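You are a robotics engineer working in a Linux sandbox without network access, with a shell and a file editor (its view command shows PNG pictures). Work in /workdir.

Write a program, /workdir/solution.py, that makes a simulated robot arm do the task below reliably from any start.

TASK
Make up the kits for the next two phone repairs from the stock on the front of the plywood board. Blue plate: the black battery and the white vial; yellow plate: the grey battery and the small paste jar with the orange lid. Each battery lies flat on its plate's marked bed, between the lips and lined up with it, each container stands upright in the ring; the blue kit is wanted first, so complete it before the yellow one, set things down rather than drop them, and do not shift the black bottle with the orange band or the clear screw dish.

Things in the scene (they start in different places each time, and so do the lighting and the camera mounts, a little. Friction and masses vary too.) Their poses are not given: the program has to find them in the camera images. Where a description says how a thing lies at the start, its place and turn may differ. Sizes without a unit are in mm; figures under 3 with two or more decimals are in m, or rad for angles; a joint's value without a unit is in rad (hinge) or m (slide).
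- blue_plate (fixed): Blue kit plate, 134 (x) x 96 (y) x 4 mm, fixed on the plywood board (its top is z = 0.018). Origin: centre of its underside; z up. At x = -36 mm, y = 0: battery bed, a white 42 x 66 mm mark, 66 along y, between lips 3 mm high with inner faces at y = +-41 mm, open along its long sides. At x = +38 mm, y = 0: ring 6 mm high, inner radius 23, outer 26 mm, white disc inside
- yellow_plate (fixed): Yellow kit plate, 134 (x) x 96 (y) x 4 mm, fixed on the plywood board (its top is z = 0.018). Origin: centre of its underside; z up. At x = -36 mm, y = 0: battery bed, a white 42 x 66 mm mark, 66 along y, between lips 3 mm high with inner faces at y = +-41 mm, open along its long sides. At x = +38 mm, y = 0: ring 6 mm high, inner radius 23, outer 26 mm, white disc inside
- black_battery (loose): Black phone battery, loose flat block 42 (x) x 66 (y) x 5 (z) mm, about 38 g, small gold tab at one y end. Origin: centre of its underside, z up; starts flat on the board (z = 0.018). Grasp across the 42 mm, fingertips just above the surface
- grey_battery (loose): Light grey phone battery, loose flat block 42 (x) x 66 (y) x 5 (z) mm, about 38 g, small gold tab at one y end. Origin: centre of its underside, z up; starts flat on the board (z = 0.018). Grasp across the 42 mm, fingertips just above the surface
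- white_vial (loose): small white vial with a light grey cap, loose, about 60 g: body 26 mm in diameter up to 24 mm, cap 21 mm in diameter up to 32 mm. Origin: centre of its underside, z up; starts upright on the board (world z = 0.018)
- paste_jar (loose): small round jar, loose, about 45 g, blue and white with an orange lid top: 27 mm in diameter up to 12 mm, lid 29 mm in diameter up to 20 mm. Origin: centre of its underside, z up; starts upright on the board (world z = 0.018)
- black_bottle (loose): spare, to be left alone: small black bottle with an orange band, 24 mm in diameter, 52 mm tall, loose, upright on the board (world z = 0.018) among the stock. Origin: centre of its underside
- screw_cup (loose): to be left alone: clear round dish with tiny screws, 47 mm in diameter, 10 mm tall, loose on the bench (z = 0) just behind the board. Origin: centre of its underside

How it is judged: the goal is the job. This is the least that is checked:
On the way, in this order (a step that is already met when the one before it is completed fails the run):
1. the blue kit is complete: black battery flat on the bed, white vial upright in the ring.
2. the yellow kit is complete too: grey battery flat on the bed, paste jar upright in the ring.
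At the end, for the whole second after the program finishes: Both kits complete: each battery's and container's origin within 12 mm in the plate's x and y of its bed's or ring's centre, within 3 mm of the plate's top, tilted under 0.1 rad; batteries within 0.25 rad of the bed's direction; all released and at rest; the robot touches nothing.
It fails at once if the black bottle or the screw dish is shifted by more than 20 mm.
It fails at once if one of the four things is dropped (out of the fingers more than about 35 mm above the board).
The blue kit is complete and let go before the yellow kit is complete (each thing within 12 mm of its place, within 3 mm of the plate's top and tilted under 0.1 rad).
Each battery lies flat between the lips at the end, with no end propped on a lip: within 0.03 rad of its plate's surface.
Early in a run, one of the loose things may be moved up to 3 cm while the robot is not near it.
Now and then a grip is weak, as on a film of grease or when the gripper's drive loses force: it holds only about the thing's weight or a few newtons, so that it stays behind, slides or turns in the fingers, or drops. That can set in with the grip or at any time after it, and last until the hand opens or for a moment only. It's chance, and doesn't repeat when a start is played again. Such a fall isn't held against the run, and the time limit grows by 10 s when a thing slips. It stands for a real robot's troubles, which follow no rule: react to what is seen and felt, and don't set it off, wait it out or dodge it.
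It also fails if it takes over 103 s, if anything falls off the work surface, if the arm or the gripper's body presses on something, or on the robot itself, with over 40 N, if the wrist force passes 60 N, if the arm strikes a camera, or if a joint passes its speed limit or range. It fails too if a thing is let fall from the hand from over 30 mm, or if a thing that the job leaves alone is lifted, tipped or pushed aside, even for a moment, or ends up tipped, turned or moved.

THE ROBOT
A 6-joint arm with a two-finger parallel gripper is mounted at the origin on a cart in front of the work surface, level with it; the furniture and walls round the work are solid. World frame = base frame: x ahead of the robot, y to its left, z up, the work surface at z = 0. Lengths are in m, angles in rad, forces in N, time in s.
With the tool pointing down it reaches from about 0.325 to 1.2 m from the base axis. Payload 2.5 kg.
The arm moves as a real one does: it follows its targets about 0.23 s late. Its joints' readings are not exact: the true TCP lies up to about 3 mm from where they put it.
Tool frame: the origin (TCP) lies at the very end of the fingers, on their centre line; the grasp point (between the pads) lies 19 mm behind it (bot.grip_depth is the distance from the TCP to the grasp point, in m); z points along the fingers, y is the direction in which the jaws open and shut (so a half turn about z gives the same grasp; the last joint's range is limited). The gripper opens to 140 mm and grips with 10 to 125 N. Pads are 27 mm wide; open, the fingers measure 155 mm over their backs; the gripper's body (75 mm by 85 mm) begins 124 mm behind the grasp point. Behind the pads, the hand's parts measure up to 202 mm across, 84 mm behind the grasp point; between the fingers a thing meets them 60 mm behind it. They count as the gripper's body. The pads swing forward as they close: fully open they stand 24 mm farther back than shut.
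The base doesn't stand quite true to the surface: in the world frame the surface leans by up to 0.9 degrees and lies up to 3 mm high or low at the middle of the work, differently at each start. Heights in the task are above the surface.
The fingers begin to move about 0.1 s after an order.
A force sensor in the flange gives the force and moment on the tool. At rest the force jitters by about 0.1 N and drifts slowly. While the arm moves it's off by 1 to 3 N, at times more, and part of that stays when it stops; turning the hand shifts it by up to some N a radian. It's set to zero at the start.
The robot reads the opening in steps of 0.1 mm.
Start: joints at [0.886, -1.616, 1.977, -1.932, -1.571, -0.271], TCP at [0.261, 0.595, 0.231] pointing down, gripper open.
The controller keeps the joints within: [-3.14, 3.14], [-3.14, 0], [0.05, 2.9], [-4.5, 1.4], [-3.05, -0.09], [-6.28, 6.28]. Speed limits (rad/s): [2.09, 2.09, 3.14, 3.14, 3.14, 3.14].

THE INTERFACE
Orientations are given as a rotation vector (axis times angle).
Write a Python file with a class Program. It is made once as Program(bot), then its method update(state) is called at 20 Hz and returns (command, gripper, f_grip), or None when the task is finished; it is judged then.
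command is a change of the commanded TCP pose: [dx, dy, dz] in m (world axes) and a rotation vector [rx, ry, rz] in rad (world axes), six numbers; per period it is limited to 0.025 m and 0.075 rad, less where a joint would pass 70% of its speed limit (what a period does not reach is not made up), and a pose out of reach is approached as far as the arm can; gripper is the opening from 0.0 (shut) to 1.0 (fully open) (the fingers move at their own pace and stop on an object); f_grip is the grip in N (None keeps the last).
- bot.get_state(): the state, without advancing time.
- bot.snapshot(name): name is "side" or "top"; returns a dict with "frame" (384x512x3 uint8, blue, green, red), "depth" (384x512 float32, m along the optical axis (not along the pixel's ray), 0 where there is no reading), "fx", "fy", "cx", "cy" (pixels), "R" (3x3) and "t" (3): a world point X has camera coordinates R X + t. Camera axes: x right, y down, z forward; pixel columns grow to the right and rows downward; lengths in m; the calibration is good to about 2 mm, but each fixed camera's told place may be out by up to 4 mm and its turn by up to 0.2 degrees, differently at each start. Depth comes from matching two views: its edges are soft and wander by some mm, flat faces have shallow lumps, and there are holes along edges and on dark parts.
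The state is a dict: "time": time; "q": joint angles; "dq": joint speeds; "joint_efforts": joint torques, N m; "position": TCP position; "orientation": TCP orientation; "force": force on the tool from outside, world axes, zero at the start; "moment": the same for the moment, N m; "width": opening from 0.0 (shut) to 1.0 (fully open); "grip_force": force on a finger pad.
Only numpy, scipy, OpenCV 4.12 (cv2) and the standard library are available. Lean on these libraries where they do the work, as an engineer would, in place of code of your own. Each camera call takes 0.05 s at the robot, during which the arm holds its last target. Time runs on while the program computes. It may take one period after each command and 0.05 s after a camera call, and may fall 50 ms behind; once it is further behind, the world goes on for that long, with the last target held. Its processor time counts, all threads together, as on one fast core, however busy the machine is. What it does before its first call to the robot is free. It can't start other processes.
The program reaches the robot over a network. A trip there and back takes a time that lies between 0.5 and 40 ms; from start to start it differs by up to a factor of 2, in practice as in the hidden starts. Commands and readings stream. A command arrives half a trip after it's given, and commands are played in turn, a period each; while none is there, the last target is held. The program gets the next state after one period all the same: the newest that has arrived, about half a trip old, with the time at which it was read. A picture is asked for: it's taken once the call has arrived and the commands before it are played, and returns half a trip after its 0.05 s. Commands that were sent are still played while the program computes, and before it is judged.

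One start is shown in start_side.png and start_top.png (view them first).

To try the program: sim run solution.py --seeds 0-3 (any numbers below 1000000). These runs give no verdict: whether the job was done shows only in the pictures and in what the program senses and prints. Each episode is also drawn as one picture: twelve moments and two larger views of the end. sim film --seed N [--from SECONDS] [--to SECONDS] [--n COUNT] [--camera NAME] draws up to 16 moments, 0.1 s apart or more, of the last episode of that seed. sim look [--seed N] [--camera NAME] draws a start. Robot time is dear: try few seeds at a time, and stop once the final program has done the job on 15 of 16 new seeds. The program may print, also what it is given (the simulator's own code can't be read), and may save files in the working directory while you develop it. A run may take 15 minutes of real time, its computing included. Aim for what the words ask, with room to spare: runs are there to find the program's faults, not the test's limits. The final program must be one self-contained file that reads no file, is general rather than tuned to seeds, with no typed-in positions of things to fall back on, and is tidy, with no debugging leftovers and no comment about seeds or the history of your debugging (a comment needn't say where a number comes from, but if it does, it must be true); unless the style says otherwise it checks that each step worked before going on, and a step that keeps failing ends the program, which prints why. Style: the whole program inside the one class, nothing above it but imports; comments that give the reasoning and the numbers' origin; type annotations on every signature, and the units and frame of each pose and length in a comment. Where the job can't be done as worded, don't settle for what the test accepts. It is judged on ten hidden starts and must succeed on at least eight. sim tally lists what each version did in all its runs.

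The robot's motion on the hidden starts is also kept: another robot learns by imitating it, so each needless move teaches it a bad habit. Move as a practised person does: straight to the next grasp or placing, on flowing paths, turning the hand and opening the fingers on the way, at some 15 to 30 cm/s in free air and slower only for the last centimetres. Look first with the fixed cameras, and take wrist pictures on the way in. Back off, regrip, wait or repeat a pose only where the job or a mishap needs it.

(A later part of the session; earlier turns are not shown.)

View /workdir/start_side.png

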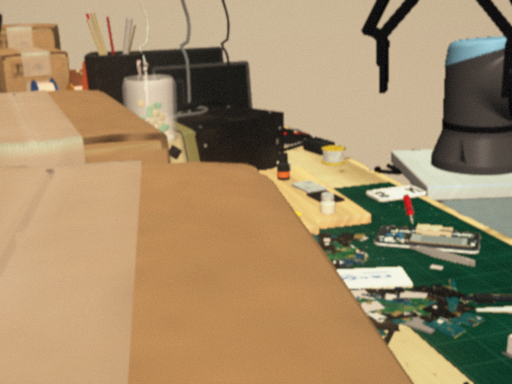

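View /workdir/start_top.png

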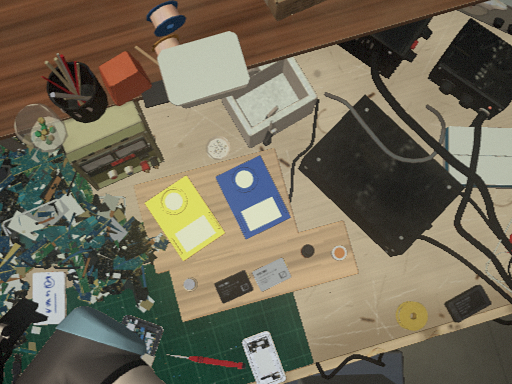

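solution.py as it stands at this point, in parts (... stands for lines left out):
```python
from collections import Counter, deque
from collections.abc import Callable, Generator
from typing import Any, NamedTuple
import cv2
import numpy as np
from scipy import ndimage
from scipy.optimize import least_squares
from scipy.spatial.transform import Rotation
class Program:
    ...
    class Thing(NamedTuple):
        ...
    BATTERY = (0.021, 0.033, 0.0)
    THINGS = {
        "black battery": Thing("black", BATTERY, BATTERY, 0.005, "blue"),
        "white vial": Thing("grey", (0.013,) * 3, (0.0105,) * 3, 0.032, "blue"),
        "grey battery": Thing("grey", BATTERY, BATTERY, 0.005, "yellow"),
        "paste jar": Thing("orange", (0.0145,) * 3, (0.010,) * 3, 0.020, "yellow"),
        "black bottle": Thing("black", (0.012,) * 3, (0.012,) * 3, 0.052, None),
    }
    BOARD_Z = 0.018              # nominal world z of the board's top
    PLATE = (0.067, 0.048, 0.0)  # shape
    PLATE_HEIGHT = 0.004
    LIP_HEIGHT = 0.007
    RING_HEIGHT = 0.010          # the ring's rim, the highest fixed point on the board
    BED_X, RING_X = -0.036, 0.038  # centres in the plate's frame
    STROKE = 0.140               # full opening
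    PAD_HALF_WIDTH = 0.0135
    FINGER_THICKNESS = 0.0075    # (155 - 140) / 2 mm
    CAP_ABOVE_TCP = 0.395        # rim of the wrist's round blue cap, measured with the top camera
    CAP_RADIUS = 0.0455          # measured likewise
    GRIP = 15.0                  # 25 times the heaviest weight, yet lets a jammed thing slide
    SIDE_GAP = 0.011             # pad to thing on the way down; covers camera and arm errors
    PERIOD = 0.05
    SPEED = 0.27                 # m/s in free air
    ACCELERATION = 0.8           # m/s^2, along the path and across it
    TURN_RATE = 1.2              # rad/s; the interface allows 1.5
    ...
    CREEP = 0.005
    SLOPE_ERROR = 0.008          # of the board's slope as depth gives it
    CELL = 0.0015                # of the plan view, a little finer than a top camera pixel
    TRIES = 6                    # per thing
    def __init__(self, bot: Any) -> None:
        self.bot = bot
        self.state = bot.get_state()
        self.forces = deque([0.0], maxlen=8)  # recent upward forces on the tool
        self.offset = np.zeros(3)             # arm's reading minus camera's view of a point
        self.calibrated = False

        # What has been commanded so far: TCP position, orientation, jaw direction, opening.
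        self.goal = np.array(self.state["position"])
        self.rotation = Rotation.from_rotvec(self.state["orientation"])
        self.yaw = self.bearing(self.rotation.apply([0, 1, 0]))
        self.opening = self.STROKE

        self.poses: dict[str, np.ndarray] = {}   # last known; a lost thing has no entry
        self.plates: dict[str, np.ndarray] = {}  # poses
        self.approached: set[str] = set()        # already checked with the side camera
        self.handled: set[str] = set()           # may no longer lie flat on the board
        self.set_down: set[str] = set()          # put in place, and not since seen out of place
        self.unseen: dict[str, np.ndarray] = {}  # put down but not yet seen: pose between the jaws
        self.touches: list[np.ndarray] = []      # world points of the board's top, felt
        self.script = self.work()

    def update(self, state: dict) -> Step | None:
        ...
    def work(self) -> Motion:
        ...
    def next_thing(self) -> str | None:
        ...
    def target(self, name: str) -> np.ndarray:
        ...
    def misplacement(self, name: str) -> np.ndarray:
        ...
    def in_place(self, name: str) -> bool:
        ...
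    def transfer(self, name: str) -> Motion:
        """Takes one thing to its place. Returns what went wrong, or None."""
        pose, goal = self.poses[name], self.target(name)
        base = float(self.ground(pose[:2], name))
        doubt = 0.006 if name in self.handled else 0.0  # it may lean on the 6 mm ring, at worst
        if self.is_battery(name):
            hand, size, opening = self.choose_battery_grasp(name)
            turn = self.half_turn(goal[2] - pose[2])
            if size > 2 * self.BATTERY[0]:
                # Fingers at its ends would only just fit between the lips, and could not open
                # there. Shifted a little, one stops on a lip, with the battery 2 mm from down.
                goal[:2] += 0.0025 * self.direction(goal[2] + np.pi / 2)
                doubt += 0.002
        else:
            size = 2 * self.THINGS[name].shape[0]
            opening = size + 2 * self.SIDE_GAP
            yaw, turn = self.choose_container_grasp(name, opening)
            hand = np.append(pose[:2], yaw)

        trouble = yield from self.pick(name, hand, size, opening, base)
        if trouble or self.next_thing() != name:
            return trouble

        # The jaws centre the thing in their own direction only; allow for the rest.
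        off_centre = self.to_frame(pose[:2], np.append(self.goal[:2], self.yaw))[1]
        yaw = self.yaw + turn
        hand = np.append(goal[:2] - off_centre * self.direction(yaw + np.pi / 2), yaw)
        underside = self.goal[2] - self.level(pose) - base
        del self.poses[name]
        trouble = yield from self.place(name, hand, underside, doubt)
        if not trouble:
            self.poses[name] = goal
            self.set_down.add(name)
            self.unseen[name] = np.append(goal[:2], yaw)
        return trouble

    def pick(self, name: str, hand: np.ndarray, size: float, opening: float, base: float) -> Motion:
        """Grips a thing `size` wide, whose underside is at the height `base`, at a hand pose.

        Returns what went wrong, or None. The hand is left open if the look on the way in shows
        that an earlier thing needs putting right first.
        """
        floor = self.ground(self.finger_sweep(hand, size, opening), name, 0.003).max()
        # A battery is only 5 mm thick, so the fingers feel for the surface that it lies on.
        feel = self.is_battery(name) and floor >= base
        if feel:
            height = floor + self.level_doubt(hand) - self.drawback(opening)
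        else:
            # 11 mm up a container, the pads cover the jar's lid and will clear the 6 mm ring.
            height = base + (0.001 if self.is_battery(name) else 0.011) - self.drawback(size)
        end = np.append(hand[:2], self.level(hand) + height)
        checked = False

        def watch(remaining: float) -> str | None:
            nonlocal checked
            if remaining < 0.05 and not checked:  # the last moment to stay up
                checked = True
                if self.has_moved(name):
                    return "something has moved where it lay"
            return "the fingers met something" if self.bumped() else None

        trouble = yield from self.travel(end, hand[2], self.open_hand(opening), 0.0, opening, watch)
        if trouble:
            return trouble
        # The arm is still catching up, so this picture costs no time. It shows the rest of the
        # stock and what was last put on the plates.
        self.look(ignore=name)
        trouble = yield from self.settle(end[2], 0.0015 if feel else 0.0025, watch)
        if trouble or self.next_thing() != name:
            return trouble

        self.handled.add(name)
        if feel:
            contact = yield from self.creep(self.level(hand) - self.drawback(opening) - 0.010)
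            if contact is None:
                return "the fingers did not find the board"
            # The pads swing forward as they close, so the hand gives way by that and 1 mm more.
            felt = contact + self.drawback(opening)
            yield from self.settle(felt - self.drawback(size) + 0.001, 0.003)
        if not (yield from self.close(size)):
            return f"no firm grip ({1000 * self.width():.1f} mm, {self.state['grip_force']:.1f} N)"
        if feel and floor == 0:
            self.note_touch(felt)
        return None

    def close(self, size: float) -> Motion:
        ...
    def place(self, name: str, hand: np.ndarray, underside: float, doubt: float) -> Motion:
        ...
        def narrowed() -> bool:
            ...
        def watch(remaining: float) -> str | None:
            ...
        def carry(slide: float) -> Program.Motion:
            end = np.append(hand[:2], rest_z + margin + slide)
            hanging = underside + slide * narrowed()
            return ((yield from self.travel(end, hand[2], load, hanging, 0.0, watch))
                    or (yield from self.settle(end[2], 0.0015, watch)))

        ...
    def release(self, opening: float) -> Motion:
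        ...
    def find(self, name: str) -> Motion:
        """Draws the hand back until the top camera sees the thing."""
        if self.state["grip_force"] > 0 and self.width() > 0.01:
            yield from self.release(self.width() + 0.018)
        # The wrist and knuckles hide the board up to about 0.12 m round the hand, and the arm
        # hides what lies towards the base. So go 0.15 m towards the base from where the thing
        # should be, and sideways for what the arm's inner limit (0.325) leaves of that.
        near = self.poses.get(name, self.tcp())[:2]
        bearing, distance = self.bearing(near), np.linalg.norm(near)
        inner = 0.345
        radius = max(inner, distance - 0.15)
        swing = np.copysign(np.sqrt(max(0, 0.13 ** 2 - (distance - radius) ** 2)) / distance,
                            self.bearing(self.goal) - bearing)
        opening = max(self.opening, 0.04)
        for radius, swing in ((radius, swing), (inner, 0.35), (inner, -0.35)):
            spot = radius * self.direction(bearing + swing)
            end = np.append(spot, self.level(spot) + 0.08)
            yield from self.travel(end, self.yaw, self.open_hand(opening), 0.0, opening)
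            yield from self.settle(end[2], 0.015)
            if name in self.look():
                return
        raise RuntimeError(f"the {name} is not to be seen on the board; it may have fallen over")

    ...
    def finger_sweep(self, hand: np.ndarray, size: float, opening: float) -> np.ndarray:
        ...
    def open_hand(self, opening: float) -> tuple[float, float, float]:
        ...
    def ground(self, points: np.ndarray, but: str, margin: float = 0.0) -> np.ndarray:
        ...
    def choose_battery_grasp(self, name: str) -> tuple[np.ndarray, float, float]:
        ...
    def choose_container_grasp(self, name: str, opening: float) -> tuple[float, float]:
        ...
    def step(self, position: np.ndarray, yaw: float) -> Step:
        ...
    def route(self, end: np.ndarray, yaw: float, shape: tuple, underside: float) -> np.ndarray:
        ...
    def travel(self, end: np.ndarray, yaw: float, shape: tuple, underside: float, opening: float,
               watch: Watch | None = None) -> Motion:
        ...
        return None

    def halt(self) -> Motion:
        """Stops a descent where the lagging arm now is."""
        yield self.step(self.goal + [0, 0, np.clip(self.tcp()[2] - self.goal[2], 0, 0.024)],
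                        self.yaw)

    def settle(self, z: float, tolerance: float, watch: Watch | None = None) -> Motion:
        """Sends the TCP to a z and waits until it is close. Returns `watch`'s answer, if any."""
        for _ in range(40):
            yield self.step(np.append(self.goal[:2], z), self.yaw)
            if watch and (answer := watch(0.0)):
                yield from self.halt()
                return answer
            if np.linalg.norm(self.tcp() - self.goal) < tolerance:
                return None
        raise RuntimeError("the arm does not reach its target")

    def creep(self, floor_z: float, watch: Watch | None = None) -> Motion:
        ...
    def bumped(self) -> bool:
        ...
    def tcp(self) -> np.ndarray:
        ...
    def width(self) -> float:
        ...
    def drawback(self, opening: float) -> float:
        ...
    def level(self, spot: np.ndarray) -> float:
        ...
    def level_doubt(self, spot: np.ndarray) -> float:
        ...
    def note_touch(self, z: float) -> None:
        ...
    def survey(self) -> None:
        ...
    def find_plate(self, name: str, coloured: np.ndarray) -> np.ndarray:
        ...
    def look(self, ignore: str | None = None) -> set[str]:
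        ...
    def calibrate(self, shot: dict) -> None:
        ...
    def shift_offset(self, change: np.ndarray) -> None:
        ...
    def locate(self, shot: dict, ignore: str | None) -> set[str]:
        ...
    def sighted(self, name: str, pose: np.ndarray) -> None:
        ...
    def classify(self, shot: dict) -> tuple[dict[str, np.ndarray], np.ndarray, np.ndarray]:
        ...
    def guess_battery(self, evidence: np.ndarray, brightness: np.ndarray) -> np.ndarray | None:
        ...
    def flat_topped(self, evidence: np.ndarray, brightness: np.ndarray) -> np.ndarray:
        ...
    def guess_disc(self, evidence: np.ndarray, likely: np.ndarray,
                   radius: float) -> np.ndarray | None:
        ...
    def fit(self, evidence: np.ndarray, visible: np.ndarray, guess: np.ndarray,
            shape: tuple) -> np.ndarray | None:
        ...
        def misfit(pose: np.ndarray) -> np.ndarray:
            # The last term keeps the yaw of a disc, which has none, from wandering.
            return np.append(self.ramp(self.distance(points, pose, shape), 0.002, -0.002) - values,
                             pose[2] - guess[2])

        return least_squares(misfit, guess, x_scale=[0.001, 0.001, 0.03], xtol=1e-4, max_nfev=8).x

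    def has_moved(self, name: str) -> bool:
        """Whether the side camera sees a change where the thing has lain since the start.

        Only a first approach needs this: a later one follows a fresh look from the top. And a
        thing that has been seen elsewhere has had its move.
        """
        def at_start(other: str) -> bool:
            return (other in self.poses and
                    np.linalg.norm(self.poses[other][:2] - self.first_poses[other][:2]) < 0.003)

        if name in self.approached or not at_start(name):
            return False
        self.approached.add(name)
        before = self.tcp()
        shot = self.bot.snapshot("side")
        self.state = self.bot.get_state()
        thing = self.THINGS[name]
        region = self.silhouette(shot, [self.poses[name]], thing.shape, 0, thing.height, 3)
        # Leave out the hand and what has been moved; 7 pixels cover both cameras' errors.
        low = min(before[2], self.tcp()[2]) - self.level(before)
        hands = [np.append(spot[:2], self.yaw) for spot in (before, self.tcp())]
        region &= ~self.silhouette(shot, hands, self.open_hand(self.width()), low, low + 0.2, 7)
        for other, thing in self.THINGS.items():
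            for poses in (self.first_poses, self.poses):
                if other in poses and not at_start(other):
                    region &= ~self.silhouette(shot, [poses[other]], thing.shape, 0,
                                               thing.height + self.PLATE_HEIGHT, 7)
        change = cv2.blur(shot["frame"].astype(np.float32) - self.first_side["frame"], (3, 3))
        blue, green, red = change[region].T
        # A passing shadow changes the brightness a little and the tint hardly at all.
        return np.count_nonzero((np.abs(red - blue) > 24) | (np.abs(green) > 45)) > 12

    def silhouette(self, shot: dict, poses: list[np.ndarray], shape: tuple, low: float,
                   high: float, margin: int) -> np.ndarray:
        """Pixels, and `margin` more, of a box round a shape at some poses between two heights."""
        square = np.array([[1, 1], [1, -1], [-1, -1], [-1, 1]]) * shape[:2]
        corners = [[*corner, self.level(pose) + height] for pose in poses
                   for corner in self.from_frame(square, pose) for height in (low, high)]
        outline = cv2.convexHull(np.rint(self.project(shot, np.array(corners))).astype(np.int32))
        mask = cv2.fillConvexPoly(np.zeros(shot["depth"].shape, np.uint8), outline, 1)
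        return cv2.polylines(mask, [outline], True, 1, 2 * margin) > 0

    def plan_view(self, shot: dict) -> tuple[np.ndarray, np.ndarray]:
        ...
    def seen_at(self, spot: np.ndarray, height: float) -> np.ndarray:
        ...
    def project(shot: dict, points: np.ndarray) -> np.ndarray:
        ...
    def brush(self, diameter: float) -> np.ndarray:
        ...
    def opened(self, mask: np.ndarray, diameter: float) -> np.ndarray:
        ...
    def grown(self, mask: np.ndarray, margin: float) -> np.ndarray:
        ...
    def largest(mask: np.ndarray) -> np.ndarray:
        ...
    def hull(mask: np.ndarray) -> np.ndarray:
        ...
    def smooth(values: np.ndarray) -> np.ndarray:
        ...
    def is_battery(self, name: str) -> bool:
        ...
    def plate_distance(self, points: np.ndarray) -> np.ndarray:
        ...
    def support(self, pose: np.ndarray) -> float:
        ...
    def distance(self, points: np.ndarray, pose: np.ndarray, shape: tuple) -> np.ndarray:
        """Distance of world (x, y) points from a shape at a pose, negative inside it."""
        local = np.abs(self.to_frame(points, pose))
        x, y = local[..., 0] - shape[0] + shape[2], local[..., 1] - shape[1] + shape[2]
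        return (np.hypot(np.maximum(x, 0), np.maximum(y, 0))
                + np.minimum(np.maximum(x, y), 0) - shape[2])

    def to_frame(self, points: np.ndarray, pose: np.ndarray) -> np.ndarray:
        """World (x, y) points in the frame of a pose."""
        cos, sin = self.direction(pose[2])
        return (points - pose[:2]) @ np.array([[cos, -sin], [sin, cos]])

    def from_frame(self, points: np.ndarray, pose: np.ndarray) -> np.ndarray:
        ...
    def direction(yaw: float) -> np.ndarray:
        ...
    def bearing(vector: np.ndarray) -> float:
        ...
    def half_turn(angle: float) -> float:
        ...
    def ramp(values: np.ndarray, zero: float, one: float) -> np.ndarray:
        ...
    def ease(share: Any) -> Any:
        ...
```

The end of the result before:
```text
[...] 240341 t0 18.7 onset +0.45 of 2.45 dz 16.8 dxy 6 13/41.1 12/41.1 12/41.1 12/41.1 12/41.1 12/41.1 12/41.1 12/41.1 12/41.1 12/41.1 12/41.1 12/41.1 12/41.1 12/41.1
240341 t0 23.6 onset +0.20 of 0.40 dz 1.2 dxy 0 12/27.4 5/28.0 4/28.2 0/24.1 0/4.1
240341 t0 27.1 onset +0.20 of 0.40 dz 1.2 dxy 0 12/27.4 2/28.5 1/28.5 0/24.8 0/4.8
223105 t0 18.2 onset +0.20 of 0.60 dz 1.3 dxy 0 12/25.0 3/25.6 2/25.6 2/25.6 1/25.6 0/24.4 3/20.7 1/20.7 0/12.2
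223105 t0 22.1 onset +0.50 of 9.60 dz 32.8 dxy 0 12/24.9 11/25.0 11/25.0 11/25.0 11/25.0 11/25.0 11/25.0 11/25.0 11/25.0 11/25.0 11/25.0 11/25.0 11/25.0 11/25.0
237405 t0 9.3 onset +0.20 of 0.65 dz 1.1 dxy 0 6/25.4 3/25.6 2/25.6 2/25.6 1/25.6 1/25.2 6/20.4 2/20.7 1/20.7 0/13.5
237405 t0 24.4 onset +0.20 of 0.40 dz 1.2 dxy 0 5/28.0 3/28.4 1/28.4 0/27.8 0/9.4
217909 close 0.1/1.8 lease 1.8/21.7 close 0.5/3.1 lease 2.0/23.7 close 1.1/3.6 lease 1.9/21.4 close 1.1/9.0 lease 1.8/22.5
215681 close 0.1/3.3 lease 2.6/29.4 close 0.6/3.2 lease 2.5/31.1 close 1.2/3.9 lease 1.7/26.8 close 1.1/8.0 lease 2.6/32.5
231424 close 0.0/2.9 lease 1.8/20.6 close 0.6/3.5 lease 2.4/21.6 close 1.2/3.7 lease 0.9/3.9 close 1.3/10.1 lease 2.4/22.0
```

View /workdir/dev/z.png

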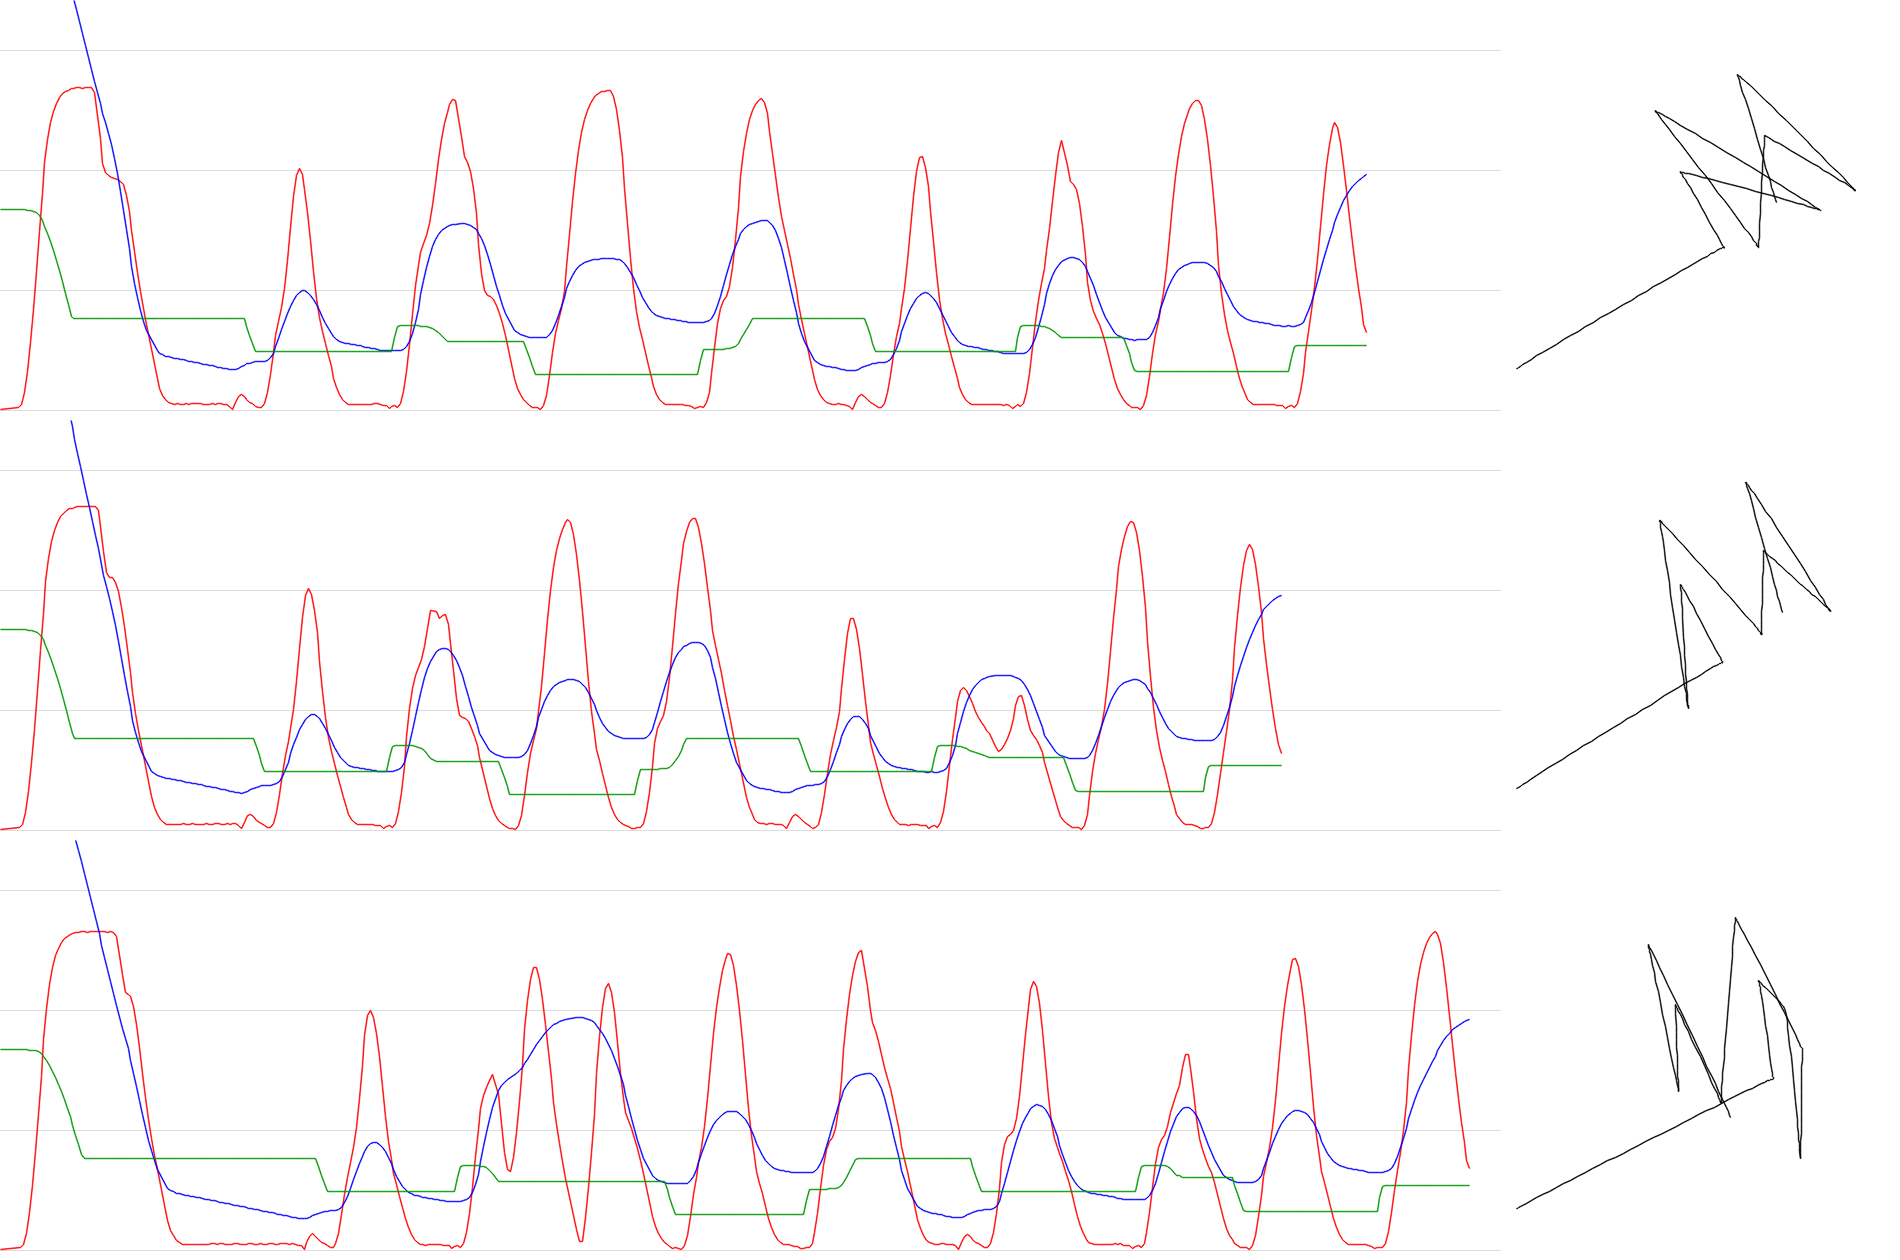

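```bash
cd /workdir; python3 - <<'E'
s=open('solution.py').read()
def rep(a,b):
    global s
    assert s.count(a)==1,(a,s.count(a)); s=s.replace(a,b)
rep('''        doubt = 0.006 if name in self.handled else 0.0  # it may lean on the 6 mm ring, at worst
''','''        # A thing that has fallen may lean on an edge; the 6 mm ring is the highest.
        doubt = min(0.006, np.ptp(self.ground(self.box(pose, self.THINGS[name].shape), name)))
''')
rep("        self.handled.add(name)\n","")
rep("        self.handled: set[str] = set()           # may no longer lie flat on the board\n","")
rep('''        # stock and what was last put on the plates.
        self.look(ignore=name)
        trouble = yield from self.settle(end[2], ''','''        # stock and what was last put on the plates, and may correct `offset` for this grasp.
        self.look(ignore=name)
        trouble = yield from self.settle(end, ''')
rep('''            yield from self.settle(felt - self.drawback(size) + 0.001, 0.003)''','''            yield from self.settle(np.append(hand[:2], felt - self.drawback(size) + 0.001), 0.003)''')
rep("self.settle(end[2], 0.0015, watch)","self.settle(end, 0.0015, watch)")
rep("self.settle(end[2], 0.015)","self.settle(end, 0.015)")
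rep('''    def settle(self, z: float, tolerance: float, watch: Watch | None = None) -> Motion:
        """Sends the TCP to a z and waits until it is close. Returns `watch`'s answer, if any."""
        for _ in range(40):
            yield self.step(np.append(self.goal[:2], z), self.yaw)''','''    def settle(self, end: np.ndarray, tolerance: float, watch: Watch | None = None) -> Motion:
        """Waits for the TCP to get close to a nearby position. Returns `watch`'s answer, if any."""
        for _ in range(40):
            yield self.step(end, self.yaw)''')
rep('''        # The jaws centre the thing in their own direction only; allow for the rest.
        off_centre = self.to_frame(pose[:2], np.append(self.goal[:2], self.yaw))[1]
''','''        # A grasp off centre calls for a placing off centre.
        off_centre = self.to_frame(pose[:2], hand)[1]
''')
a=s.index("    def has_moved"); b=s.index("    def silhouette")
s=s[:a]+'''    def has_moved(self, name: str) -> bool:
        """Whether the side camera sees a change since the start where the hand is about to go.

        That covers the thing and those neighbours, hidden by the wrist, that are tall enough to
        be in its way. Only a first approach needs this: a later one follows a look from the top.
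        """
        unmoved = [other for other, pose in self.poses.items()
                   if np.linalg.norm(pose[:2] - self.first_poses[other][:2]) < 0.003]
        suspects = [other for other in unmoved if other == name or (
            self.THINGS[other].height > 0.025
            and np.linalg.norm(self.poses[other][:2] - self.poses[name][:2]) < 0.09)]
        if name in self.approached or not suspects:
            return False
        self.approached.add(name)
        before = self.tcp()
        shot = self.bot.snapshot("side")
        self.state = self.bot.get_state()

        def outline(other: str, pose: np.ndarray, margin: int) -> np.ndarray:
            thing = self.THINGS[other]
            top = self.support(pose) + thing.height
            return self.silhouette(shot, [pose], thing.shape, 0, top, margin)

        region = np.any([outline(other, self.poses[other], 3) for other in suspects], axis=0)
        # Leave out the hand and what is known to have moved; 7 pixels cover the cameras' errors.
        low = min(before[2], self.tcp()[2]) - self.level(before)
        hands = [np.append(spot[:2], self.yaw) for spot in (before, self.tcp())]
        region &= ~self.silhouette(shot, hands, self.open_hand(self.width()), low, low + 0.2, 7)
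        for other, pose in (*self.first_poses.items(), *self.poses.items()):
            if other not in unmoved:
                region &= ~outline(other, pose, 7)
        change = cv2.blur(shot["frame"].astype(np.float32) - self.first_side["frame"], (3, 3))
        blue, green, red = change[region].T
        # A passing shadow would change the brightness a little and the tint less.
        return np.count_nonzero((np.abs(red - blue) > 24) | (np.abs(green) > 45)) > 12

'''+s[b:]
rep('''        square = np.array([[1, 1], [1, -1], [-1, -1], [-1, 1]]) * shape[:2]
        corners = [[*corner, self.level(pose) + height] for pose in poses
                   for corner in self.from_frame(square, pose) for height in (low, high)]
        outline = cv2.convexHull(np.rint(self.project(shot, np.array(corners))).astype(np.int32))
''','''        points = [[*point, self.level(pose) + height] for pose in poses
                  for point in self.box(pose, shape) for height in (low, high)]
        outline = cv2.convexHull(np.rint(self.project(shot, np.array(points))).astype(np.int32))
''')
rep('''    def to_frame(self''','''    def box(self, pose: np.ndarray, shape: tuple) -> np.ndarray:
        """World (x, y) points spread over the rectangle round a shape at a pose."""
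        return self.from_frame(np.mgrid[-1:1:5j, -1:1:5j].reshape(2, -1).T * shape[:2], pose)

    def to_frame(self''')
rep('"something has moved where it lay"','"it or a neighbour has been moved"')
open('solution.py','w').write(s)
E
cat solution.py
```

```text
from collections import Counter, deque
from collections.abc import Callable, Generator
from typing import Any, NamedTuple

import cv2
import numpy as np
from scipy import ndimage
from scipy.optimize import least_squares
from scipy.spatial.transform import Rotation


class Program:
    """Makes up the blue repair kit, then the yellow one.

    The top camera finds everything, the wrist force finds the board's height and ends each
    set-down, and the side camera checks that a thing has not moved while the arm hid it.

    Units are m, rad, N and s. Positions are in the world frame as the top camera sees it; the
    arm's readings differ from that by `offset`. A "pose" is (x, y, yaw) in that frame, yaw being
    the direction of a thing's own x axis or of the jaws' travel. A "height" is above the board's
    top, a "z" is a world coordinate. A "shape" is a rounded rectangle in the frame of a pose:
    (half size along x, half size along y, corner radius), which also describes a disc.
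    Motions are generators that yield one command per period.
    """

    class Thing(NamedTuple):
        colour: str                        # of its top face
        shape: tuple[float, float, float]  # outline, m
        face: tuple[float, float, float]   # coloured part of its top, m
        height: float                      # m
        plate: str | None                  # the kit it belongs to

    Step = tuple[np.ndarray, float, float]
    Motion = Generator[Step, None, Any]
    # Called each period with the level distance still to go; an answer stops the move.
    Watch = Callable[[float], str | None]

    # Sizes are the task's, but for the orange spot on the lid, which was read off the pictures.
    # The order is the order of work. A battery comes first, as it finds the board by touch.
    BATTERY = (0.021, 0.033, 0.0)
    THINGS = {
        "black battery": Thing("black", BATTERY, BATTERY, 0.005, "blue"),
        "white vial": Thing("grey", (0.013,) * 3, (0.0105,) * 3, 0.032, "blue"),
        "grey battery": Thing("grey", BATTERY, BATTERY, 0.005, "yellow"),
        "paste jar": Thing("orange", (0.0145,) * 3, (0.010,) * 3, 0.020, "yellow"),
        "black bottle": Thing("black", (0.012,) * 3, (0.012,) * 3, 0.052, None),
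    }
    BOARD_Z = 0.018              # nominal world z of the board's top
    PLATE = (0.067, 0.048, 0.0)  # shape
    PLATE_HEIGHT = 0.004
    LIP_HEIGHT = 0.007
    RING_HEIGHT = 0.010          # the ring's rim, the highest fixed point on the board
    BED_X, RING_X = -0.036, 0.038  # centres in the plate's frame

    STROKE = 0.140               # full opening
    PAD_HALF_WIDTH = 0.0135
    FINGER_THICKNESS = 0.0075    # (155 - 140) / 2 mm
    CAP_ABOVE_TCP = 0.395        # rim of the wrist's round blue cap, measured with the top camera
    CAP_RADIUS = 0.0455          # measured likewise
    GRIP = 15.0                  # 25 times the heaviest weight, yet lets a jammed thing slide
    SIDE_GAP = 0.011             # pad to thing on the way down; covers camera and arm errors

    PERIOD = 0.05
    SPEED = 0.27                 # m/s in free air
    ACCELERATION = 0.8           # m/s^2, along the path and across it
    TURN_RATE = 1.2              # rad/s; the interface allows 1.5
    # Contact was measured at about 30 N/mm and the arm runs on for up to 0.2 s after one, so
    # this speed (m/s) keeps a touch to half of the wrist's 60 N.
    CREEP = 0.005
    SLOPE_ERROR = 0.008          # of the board's slope as depth gives it
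    CELL = 0.0015                # of the plan view, a little finer than a top camera pixel
    TRIES = 6                    # per thing

    def __init__(self, bot: Any) -> None:
        self.bot = bot
        self.state = bot.get_state()
        self.forces = deque([0.0], maxlen=8)  # recent upward forces on the tool
        self.offset = np.zeros(3)             # arm's reading minus camera's view of a point
        self.calibrated = False

        # What has been commanded so far: TCP position, orientation, jaw direction, opening.
        self.goal = np.array(self.state["position"])
        self.rotation = Rotation.from_rotvec(self.state["orientation"])
        self.yaw = self.bearing(self.rotation.apply([0, 1, 0]))
        self.opening = self.STROKE

        self.poses: dict[str, np.ndarray] = {}   # last known; a lost thing has no entry
        self.plates: dict[str, np.ndarray] = {}  # poses
        self.approached: set[str] = set()        # already checked with the side camera
        self.set_down: set[str] = set()          # put in place, and not since seen out of place
        self.unseen: dict[str, np.ndarray] = {}  # put down but not yet seen: pose between the jaws
        self.touches: list[np.ndarray] = []      # world points of the board's top, felt
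        self.script = self.work()

    def update(self, state: dict) -> Step | None:
        self.state = state
        self.forces.append(state["force"][2])
        try:
            return next(self.script, None)
        except RuntimeError as reason:
            print(f"Stopped at {state['time']:.1f} s: {reason}")
            return None

    # ------------------------------------------------------------------ the job

    def work(self) -> Motion:
        """Serves the first thing that is out of place, until all four are seen in place."""
        self.survey()
        tries: Counter[str] = Counter()
        while (name := self.next_thing()) or self.unseen:
            if name is None:
                yield from self.find(min(self.unseen))
                continue
            tries[name] += 1
            if tries[name] > self.TRIES:
                raise RuntimeError(f"the {name} is not in place after {self.TRIES} tries")
            if name not in self.poses:
                yield from self.find(name)
            trouble = yield from self.transfer(name)
            if trouble:
                print(f"{self.state['time']:.1f} s, {name}: {trouble}")
                yield from self.find(name)
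        print(f"Both kits seen complete at {self.state['time']:.1f} s. Off centre, in mm:",
              ", ".join(f"{name} {np.round(1000 * self.misplacement(name)[:2], 1)}"
                        for name in sorted(self.set_down)))

    def next_thing(self) -> str | None:
        return next((name for name, thing in self.THINGS.items()
                     if thing.plate and name not in self.set_down), None)

    def target(self, name: str) -> np.ndarray:
        """Pose of the thing's bed or ring."""
        plate = self.plates[self.THINGS[name].plate]
        along = self.BED_X if self.is_battery(name) else self.RING_X
        return plate + np.append(along * self.direction(plate[2]), 0)

    def misplacement(self, name: str) -> np.ndarray:
        """The thing's pose in the frame of its bed or ring."""
        pose, target = self.poses[name], self.target(name)
        return np.append(self.to_frame(pose[:2], target), self.half_turn(pose[2] - target[2]))

    def in_place(self, name: str) -> bool:
        """Whether it is clear of the lips (8 mm of play) or the ring (9.5 mm), with 2 mm spare."""
        x, y, turn = np.abs(self.misplacement(name))
        if self.is_battery(name):
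            return x < 0.008 and y + self.BATTERY[0] * turn < 0.006 and turn < 0.15
        return np.hypot(x, y) < 0.0075

    def transfer(self, name: str) -> Motion:
        """Takes one thing to its place. Returns what went wrong, or None."""
        pose, goal = self.poses[name], self.target(name)
        base = float(self.ground(pose[:2], name))
        # A thing that has fallen may lean on an edge; the 6 mm ring is the highest.
        doubt = min(0.006, np.ptp(self.ground(self.box(pose, self.THINGS[name].shape), name)))
        if self.is_battery(name):
            hand, size, opening = self.choose_battery_grasp(name)
            turn = self.half_turn(goal[2] - pose[2])
            if size > 2 * self.BATTERY[0]:
                # Fingers at its ends would only just fit between the lips, and could not open
                # there. Shifted a little, one stops on a lip, with the battery 2 mm from down.
                goal[:2] += 0.0025 * self.direction(goal[2] + np.pi / 2)
                doubt += 0.002
        else:
            size = 2 * self.THINGS[name].shape[0]
            opening = size + 2 * self.SIDE_GAP
            yaw, turn = self.choose_container_grasp(name, opening)
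            hand = np.append(pose[:2], yaw)

        trouble = yield from self.pick(name, hand, size, opening, base)
        if trouble or self.next_thing() != name:
            return trouble

        # A grasp off centre calls for a placing off centre.
        off_centre = self.to_frame(pose[:2], hand)[1]
        yaw = self.yaw + turn
        hand = np.append(goal[:2] - off_centre * self.direction(yaw + np.pi / 2), yaw)
        underside = self.goal[2] - self.level(pose) - base
        del self.poses[name]
        trouble = yield from self.place(name, hand, underside, doubt)
        if not trouble:
            self.poses[name] = goal
            self.set_down.add(name)
            self.unseen[name] = np.append(goal[:2], yaw)
        return trouble

    def pick(self, name: str, hand: np.ndarray, size: float, opening: float, base: float) -> Motion:
        """Grips a thing `size` wide, whose underside is at the height `base`, at a hand pose.

        Returns what went wrong, or None. The hand is left open if the look on the way in shows
        that an earlier thing needs putting right first.
        """
        floor = self.ground(self.finger_sweep(hand, size, opening), name, 0.003).max()
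        # A battery is only 5 mm thick, so the fingers feel for the surface that it lies on.
        feel = self.is_battery(name) and floor >= base
        if feel:
            height = floor + self.level_doubt(hand) - self.drawback(opening)
        else:
            # 11 mm up a container, the pads cover the jar's lid and will clear the 6 mm ring.
            height = base + (0.001 if self.is_battery(name) else 0.011) - self.drawback(size)
        end = np.append(hand[:2], self.level(hand) + height)
        checked = False

        def watch(remaining: float) -> str | None:
            nonlocal checked
            if remaining < 0.05 and not checked:  # the last moment to stay up
                checked = True
                if self.has_moved(name):
                    return "it or a neighbour has been moved"
            return "the fingers met something" if self.bumped() else None

        trouble = yield from self.travel(end, hand[2], self.open_hand(opening), 0.0, opening, watch)
        if trouble:
            return trouble
        # The arm is still catching up, so this picture costs no time. It shows the rest of the
        # stock and what was last put on the plates, and may correct `offset` for this grasp.
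        self.look(ignore=name)
        trouble = yield from self.settle(end, 0.0015 if feel else 0.0025, watch)
        if trouble or self.next_thing() != name:
            return trouble

        if feel:
            contact = yield from self.creep(self.level(hand) - self.drawback(opening) - 0.010)
            if contact is None:
                return "the fingers did not find the board"
            # The pads swing forward as they close, so the hand gives way by that and 1 mm more.
            felt = contact + self.drawback(opening)
            yield from self.settle(np.append(hand[:2], felt - self.drawback(size) + 0.001), 0.003)
        if not (yield from self.close(size)):
            return f"no firm grip ({1000 * self.width():.1f} mm, {self.state['grip_force']:.1f} N)"
        if feel and floor == 0:
            self.note_touch(felt)
        return None

    def close(self, size: float) -> Motion:
        """Grips a thing of the given width. Returns whether it is firmly held."""
        firm = 0
        for _ in range(25):
            # 0.12 m/s, half the fingers' own pace, so that the first pad does not knock it away.
            self.opening = max(0.0, self.opening - 0.006)
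            yield self.step(self.goal, self.yaw)
            firm = firm + 1 if self.state["grip_force"] > 0.6 * self.GRIP else 0
            if firm == 2:
                self.opening = 0.0
                # Gripped things read 1 to 2 mm under their size.
                return -0.004 < self.width() - size < 0.002
        return False

    def place(self, name: str, hand: np.ndarray, underside: float, doubt: float) -> Motion:
        """Carries the held thing to a hand pose, sets it down and lets go.

        Its underside is `underside` below the TCP, give or take `doubt`. Returns what went wrong,
        or None.
        """
        thing, held_width = self.THINGS[name], self.width()
        load = (held_width / 2 + self.FINGER_THICKNESS, thing.shape[1], 0.0)
        rest = self.PLATE_HEIGHT + underside  # the TCP's height when the thing is down
        rest_z, margin = self.level(hand) + rest, self.level_doubt(hand) + doubt
        wary = False

        def narrowed() -> bool:
            return self.width() < held_width - 0.0015

        def watch(remaining: float) -> str | None:
            if self.width() < 0.6 * held_width:  # the vial's cap is 0.8 of its body
                return "lost"
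            # A sound grip keeps over 0.9 of its force.
            if not wary and (narrowed() or self.state["grip_force"] < 0.85 * self.GRIP):
                return "sliding"
            # Only on the way down: the force also changes as the thing leaves the board.
            return "bumped" if remaining == 0 and self.bumped() else None

        def carry(slide: float) -> Program.Motion:
            end = np.append(hand[:2], rest_z + margin + slide)
            hanging = underside + slide * narrowed()
            return ((yield from self.travel(end, hand[2], load, hanging, 0.0, watch))
                    or (yield from self.settle(end, 0.0015, watch)))

        event = yield from carry(0.0)
        wary = True
        if event == "sliding":
            # It may now hang lower by all that the pads covered, so start feeling that much sooner.
            event = yield from carry(0.65 * thing.height)
        contact = None if event else (yield from self.creep(rest_z - margin - 0.002, watch))
        if watch(1.0) == "lost":
            return "it slipped out of the fingers"
        if contact is None:
            # It has slid or turned in the fingers; the next picture tells how it has ended up.
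            print(f"{self.state['time']:.1f} s, {name}: not down at the expected height")
        else:
            if not doubt and abs(contact - rest_z) < margin:
                self.note_touch(contact - rest)
            yield self.step(np.append(self.goal[:2], contact + 0.0003), self.yaw)
        yield from self.release(held_width + 0.018)
        return None

    def release(self, opening: float) -> Motion:
        """Opens the fingers, and returns once they are well on their way to that opening."""
        self.opening = opening
< truncated lines 299-684 >
...vidence = colours[thing.colour]
            if name == ignore:
                guess = None
            elif self.is_battery(name):
                guess = self.guess_battery(evidence, colours["brightness"])
            else:
                # Depth rounds small things off and is some mm out of place.
                likely = self.grown(relief > thing.height / 2, 0.008)
                if last is not None:  # it is moved by 30 mm at most
                    likely &= np.linalg.norm(self.grid - last[:2], axis=2) < 0.045
                if thing.plate:
                    likely &= self.flat_topped(evidence, colours["brightness"])
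                guess = self.guess_disc(evidence, likely, thing.face[0])
            pose = None if guess is None else self.fit(evidence, visible, guess, thing.face)
            if pose is not None:
                top = thing.height + self.support(pose)
                self.sighted(name, np.append(self.seen_at(pose[:2], top), pose[2]))
                seen.add(name)
            elif (last is not None and thing.plate and name != ignore
                  and visible[self.distance(self.grid, last, thing.shape) < 0.015].all()):
                print(f"{self.state['time']:.1f} s, {name}: not where it was")
                del self.poses[name]
                self.set_down.discard(name)
                self.unseen.pop(name, None)
            if self.is_battery(name) and name in self.poses:
                evidence[(self.distance(self.grid, self.poses[name], thing.face) < 0.002)
                         & ~self.grown(relief > 0.016, 0.005)] = 0
        return seen

    def sighted(self, name: str, pose: np.ndarray) -> None:
        """Records where a thing is seen, and judges it if it has been set down."""
        self.poses[name] = pose
        meant = self.unseen.pop(name, None)
        if meant is not None and self.is_battery(name):
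            # The jaws centred the battery, so its error in their direction is what `offset` lacks.
            error = self.to_frame(pose[:2], meant)[0]
            if abs(error) < 0.012:
                self.shift_offset(-error * self.direction(meant[2]))
        if name in self.set_down and not self.in_place(name):
            print(f"{self.state['time']:.1f} s, {name}: seen out of place")
            self.set_down.discard(name)

    def classify(self, shot: dict) -> tuple[dict[str, np.ndarray], np.ndarray, np.ndarray]:
        """Plan views of a top picture.

        They are: how far each cell is of each colour (0 to 1), and its brightness; its height
        above the board or plate; whether the arm leaves it visible.
        """
        image, z = self.plan_view(shot)
        height = z - self.bare_z
        # The arm is what is far above the tallest thing, with the holes in depth along its edges.
        tall = height > 0.075
        visible = ~self.grown(ndimage.binary_propagation(tall, mask=tall | np.isnan(z)), 0.004)
        relief = self.smooth(np.where(self.grown(~visible, 0.005), np.nan, height))
        usable = visible & self.area
        # The camera's exposure changes as the arm comes into view.
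        image = image / self.white + 0.01
        exposure = np.median((image[..., 1] / self.first_green)[usable]) if usable.any() else 1
        blue, green, red = cv2.split(image / exposure)
        # Grey can be 0.9 as bright as a white mark, so over the marks it has to be darker than
        # the same spot was at the start, or else as high as the vial.
        covered = np.maximum(self.ramp(green / self.first_green, 0.97, 0.92),
                             self.ramp(relief, 0.020, 0.026))
        # Measured against the white marks, black is up to 0.26 as bright. Blue over red is under
        # 0.8 on wood, about 1 on grey and over 2 on the blue plate. Green over red is 0.67 on the
        # jar's lid and over 0.85 on wood.
        colours = {
            "black": self.ramp(np.maximum(green, blue), 0.55, 0.3) * usable,
            "grey": (self.ramp(blue / red, 0.78, 0.94) * self.ramp(blue / red, 1.7, 1.3) * usable
                     * self.ramp(green, 0.3, 0.45) * np.where(self.marks, covered, 1)),
            "orange": self.ramp(green / red, 0.84, 0.73) * self.ramp(red, 0.45, 0.6) * usable,
            "brightness": green,
        }
        return colours, relief, visible

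    def guess_battery(self, evidence: np.ndarray, brightness: np.ndarray) -> np.ndarray | None:
        """Rough pose in the plan view of a battery-sized patch of a colour."""
        patches, count = ndimage.label(self.opened(ndimage.binary_fill_holes(evidence > 0.5), 0.03))
        for label in range(1, count + 1):
            patch = patches == label
            centre, sides, degrees = cv2.minAreaRect(self.grid[patch].astype(np.float32))
            # The print on a battery tells it from an empty bed in shadow, which is as large.
            printed = brightness[ndimage.binary_erosion(patch, iterations=3)].std() > 0.03
            if printed and np.allclose(sorted(sides), (0.042, 0.066), atol=0.009):
                return np.array([*centre, np.radians(degrees + 90 * (sides[0] > sides[1]))])
        return None

    def flat_topped(self, evidence: np.ndarray, brightness: np.ndarray) -> np.ndarray:
        """Cells near the middle of an evenly lit patch of a colour: an upright container's top.

        Brightness was measured to vary by 0.01 over the vial's cap and by over 0.03 along its side.
        """
        window = self.brush(0.0135) / self.brush(0.0135).sum()
        filled, mean, square = (cv2.filter2D(values.astype(float), -1, window)
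                                for values in (evidence, brightness, brightness ** 2))
        return self.grown((filled > 0.8) & (square - mean ** 2 < 0.021 ** 2), 0.004)

    def guess_disc(self, evidence: np.ndarray, likely: np.ndarray,
                   radius: float) -> np.ndarray | None:
        """Rough pose in the plan view of the best disc of a colour among the likely cells."""
        away = self.CELL * np.hypot(*np.mgrid[-14:15, -14:15])
        inside, border = away < radius, (away > radius + 0.003) & (away < radius + 0.008)
        score = likely * cv2.filter2D(evidence, -1, inside / inside.sum() - border / border.sum())
        best = np.unravel_index(score.argmax(), score.shape)
        return np.append(self.grid[best], 0) if score[best] > 0.55 else None

    def fit(self, evidence: np.ndarray, visible: np.ndarray, guess: np.ndarray,
            shape: tuple) -> np.ndarray | None:
        """Fits a shape's pose to a colour's edges. None if the arm hides part of it."""
        distance = self.distance(self.grid, guess, shape)
        if visible[distance < 0.002].mean() < 0.95:
            return None
        edge = visible & (np.abs(distance) < 0.005)
        points, values = self.grid[edge], evidence[edge]

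        def misfit(pose: np.ndarray) -> np.ndarray:
            # The last term keeps the yaw of a disc, which has none, from wandering.
            return np.append(self.ramp(self.distance(points, pose, shape), 0.002, -0.002) - values,
                             pose[2] - guess[2])

        return least_squares(misfit, guess, x_scale=[0.001, 0.001, 0.03], xtol=1e-4, max_nfev=8).x

    def has_moved(self, name: str) -> bool:
        """Whether the side camera sees a change since the start where the hand is about to go.

        That covers the thing and those neighbours, hidden by the wrist, that are tall enough to
        be in its way. Only a first approach needs this: a later one follows a look from the top.
        """
        unmoved = [other for other, pose in self.poses.items()
                   if np.linalg.norm(pose[:2] - self.first_poses[other][:2]) < 0.003]
        suspects = [other for other in unmoved if other == name or (
            self.THINGS[other].height > 0.025
            and np.linalg.norm(self.poses[other][:2] - self.poses[name][:2]) < 0.09)]
        if name in self.approached or not suspects:
            return False
        self.approached.add(name)
        before = self.tcp()
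        shot = self.bot.snapshot("side")
        self.state = self.bot.get_state()

        def outline(other: str, pose: np.ndarray, margin: int) -> np.ndarray:
            thing = self.THINGS[other]
            top = self.support(pose) + thing.height
            return self.silhouette(shot, [pose], thing.shape, 0, top, margin)

        region = np.any([outline(other, self.poses[other], 3) for other in suspects], axis=0)
        # Leave out the hand and what is known to have moved; 7 pixels cover the cameras' errors.
        low = min(before[2], self.tcp()[2]) - self.level(before)
        hands = [np.append(spot[:2], self.yaw) for spot in (before, self.tcp())]
        region &= ~self.silhouette(shot, hands, self.open_hand(self.width()), low, low + 0.2, 7)
        for other, pose in (*self.first_poses.items(), *self.poses.items()):
            if other not in unmoved:
                region &= ~outline(other, pose, 7)
        change = cv2.blur(shot["frame"].astype(np.float32) - self.first_side["frame"], (3, 3))
        blue, green, red = change[region].T
        # A passing shadow would change the brightness a little and the tint less.
        return np.count_nonzero((np.abs(red - blue) > 24) | (np.abs(green) > 45)) > 12

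    def silhouette(self, shot: dict, poses: list[np.ndarray], shape: tuple, low: float,
                   high: float, margin: int) -> np.ndarray:
        """Pixels, and `margin` more, of a box round a shape at some poses between two heights."""
        points = [[*point, self.level(pose) + height] for pose in poses
                  for point in self.box(pose, shape) for height in (low, high)]
        outline = cv2.convexHull(np.rint(self.project(shot, np.array(points))).astype(np.int32))
        mask = cv2.fillConvexPoly(np.zeros(shot["depth"].shape, np.uint8), outline, 1)
        return cv2.polylines(mask, [outline], True, 1, 2 * margin) > 0

    def plan_view(self, shot: dict) -> tuple[np.ndarray, np.ndarray]:
        """A top picture's colour and world z (NaN without a reading) at each cell of `grid`."""
        z = np.where(shot["depth"] > 0, self.eye[2] + self.rays[..., 2] * shot["depth"], np.nan)
        return (cv2.remap(shot["frame"].astype(np.float32), self.pixels, None, cv2.INTER_LINEAR),
                cv2.remap(z, self.pixels, None, cv2.INTER_NEAREST, borderValue=np.nan))

    def seen_at(self, spot: np.ndarray, height: float) -> np.ndarray:
        """World (x, y) of a point at a height that the plan view shows at `spot`."""
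        return spot + (self.eye[:2] - spot) * height / (self.eye[2] - self.BOARD_Z)

    @staticmethod
    def project(shot: dict, points: np.ndarray) -> np.ndarray:
        """Pixel (column, row) of world points."""
        camera = points @ shot["R"].T + shot["t"]
        return (camera[..., :2] / camera[..., 2:] * [shot["fx"], shot["fy"]]
                + [shot["cx"], shot["cy"]])

    # ------------------------------------------------------------------ masks in the plan view

    def brush(self, diameter: float) -> np.ndarray:
        return cv2.getStructuringElement(cv2.MORPH_ELLIPSE, (int(diameter / self.CELL) | 1,) * 2)

    def opened(self, mask: np.ndarray, diameter: float) -> np.ndarray:
        """The mask without its parts that are narrower than the diameter."""
        return cv2.morphologyEx(mask.astype(np.uint8), cv2.MORPH_OPEN, self.brush(diameter)) > 0

    def grown(self, mask: np.ndarray, margin: float) -> np.ndarray:
        return cv2.dilate(mask.astype(np.uint8), self.brush(2 * margin)) > 0

    @staticmethod
    def largest(mask: np.ndarray) -> np.ndarray:
        labels, _ = ndimage.label(mask)
        return mask & (labels == np.bincount(labels[mask], minlength=1).argmax())

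    @staticmethod
    def hull(mask: np.ndarray) -> np.ndarray:
        filled = np.zeros(mask.shape, np.uint8)
        if mask.any():
            cv2.fillConvexPoly(filled, cv2.convexHull(cv2.findNonZero(mask.astype(np.uint8))), 1)
        return filled > 0

    @staticmethod
    def smooth(values: np.ndarray) -> np.ndarray:
        """Local mean over 7 cells (10 mm) that skips missing readings."""
        known = ~np.isnan(values)
        return (cv2.blur(np.where(known, values, 0), (7, 7))
                / (cv2.blur(known.astype(float), (7, 7)) + 1e-6))

    # ------------------------------------------------------------------ plane geometry

    def is_battery(self, name: str) -> bool:
        return self.THINGS[name].shape == self.BATTERY

    def plate_distance(self, points: np.ndarray) -> np.ndarray:
        """Distance of world (x, y) points from the nearer plate, negative on it."""
        return np.minimum(*(self.distance(points, pose, self.PLATE)
                            for pose in self.plates.values()))

    def support(self, pose: np.ndarray) -> float:
        """Height of what a thing at a pose stands on."""
        return self.PLATE_HEIGHT * (self.plate_distance(pose[:2]) < 0)

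    def distance(self, points: np.ndarray, pose: np.ndarray, shape: tuple) -> np.ndarray:
        """Distance of world (x, y) points from a shape at a pose, negative inside it."""
        local = np.abs(self.to_frame(points, pose))
        x, y = local[..., 0] - shape[0] + shape[2], local[..., 1] - shape[1] + shape[2]
        return (np.hypot(np.maximum(x, 0), np.maximum(y, 0))
                + np.minimum(np.maximum(x, y), 0) - shape[2])

    def box(self, pose: np.ndarray, shape: tuple) -> np.ndarray:
        """World (x, y) points spread over the rectangle round a shape at a pose."""
        return self.from_frame(np.mgrid[-1:1:5j, -1:1:5j].reshape(2, -1).T * shape[:2], pose)

    def to_frame(self, points: np.ndarray, pose: np.ndarray) -> np.ndarray:
        """World (x, y) points in the frame of a pose."""
        cos, sin = self.direction(pose[2])
        return (points - pose[:2]) @ np.array([[cos, -sin], [sin, cos]])

    def from_frame(self, points: np.ndarray, pose: np.ndarray) -> np.ndarray:
        """World (x, y) of points given in the frame of a pose."""
        cos, sin = self.direction(pose[2])
        return points @ np.array([[cos, sin], [-sin, cos]]) + pose[:2]

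    @staticmethod
    def direction(yaw: float) -> np.ndarray:
        return np.array([np.cos(yaw), np.sin(yaw)])

    @staticmethod
    def bearing(vector: np.ndarray) -> float:
        return np.arctan2(vector[1], vector[0])

    @staticmethod
    def half_turn(angle: float) -> float:
        """The angle within a quarter turn either way; jaws and batteries look the same turned."""
        return (angle + np.pi / 2) % np.pi - np.pi / 2

    @staticmethod
    def ramp(values: np.ndarray, zero: float, one: float) -> np.ndarray:
        return np.clip((values - zero) / (one - zero), 0, 1)

    @staticmethod
    def ease(share: Any) -> Any:
        """Rises from 0 to 1 like its argument, but starts and ends smoothly."""
        return share ** 2 * (3 - 2 * share)
```

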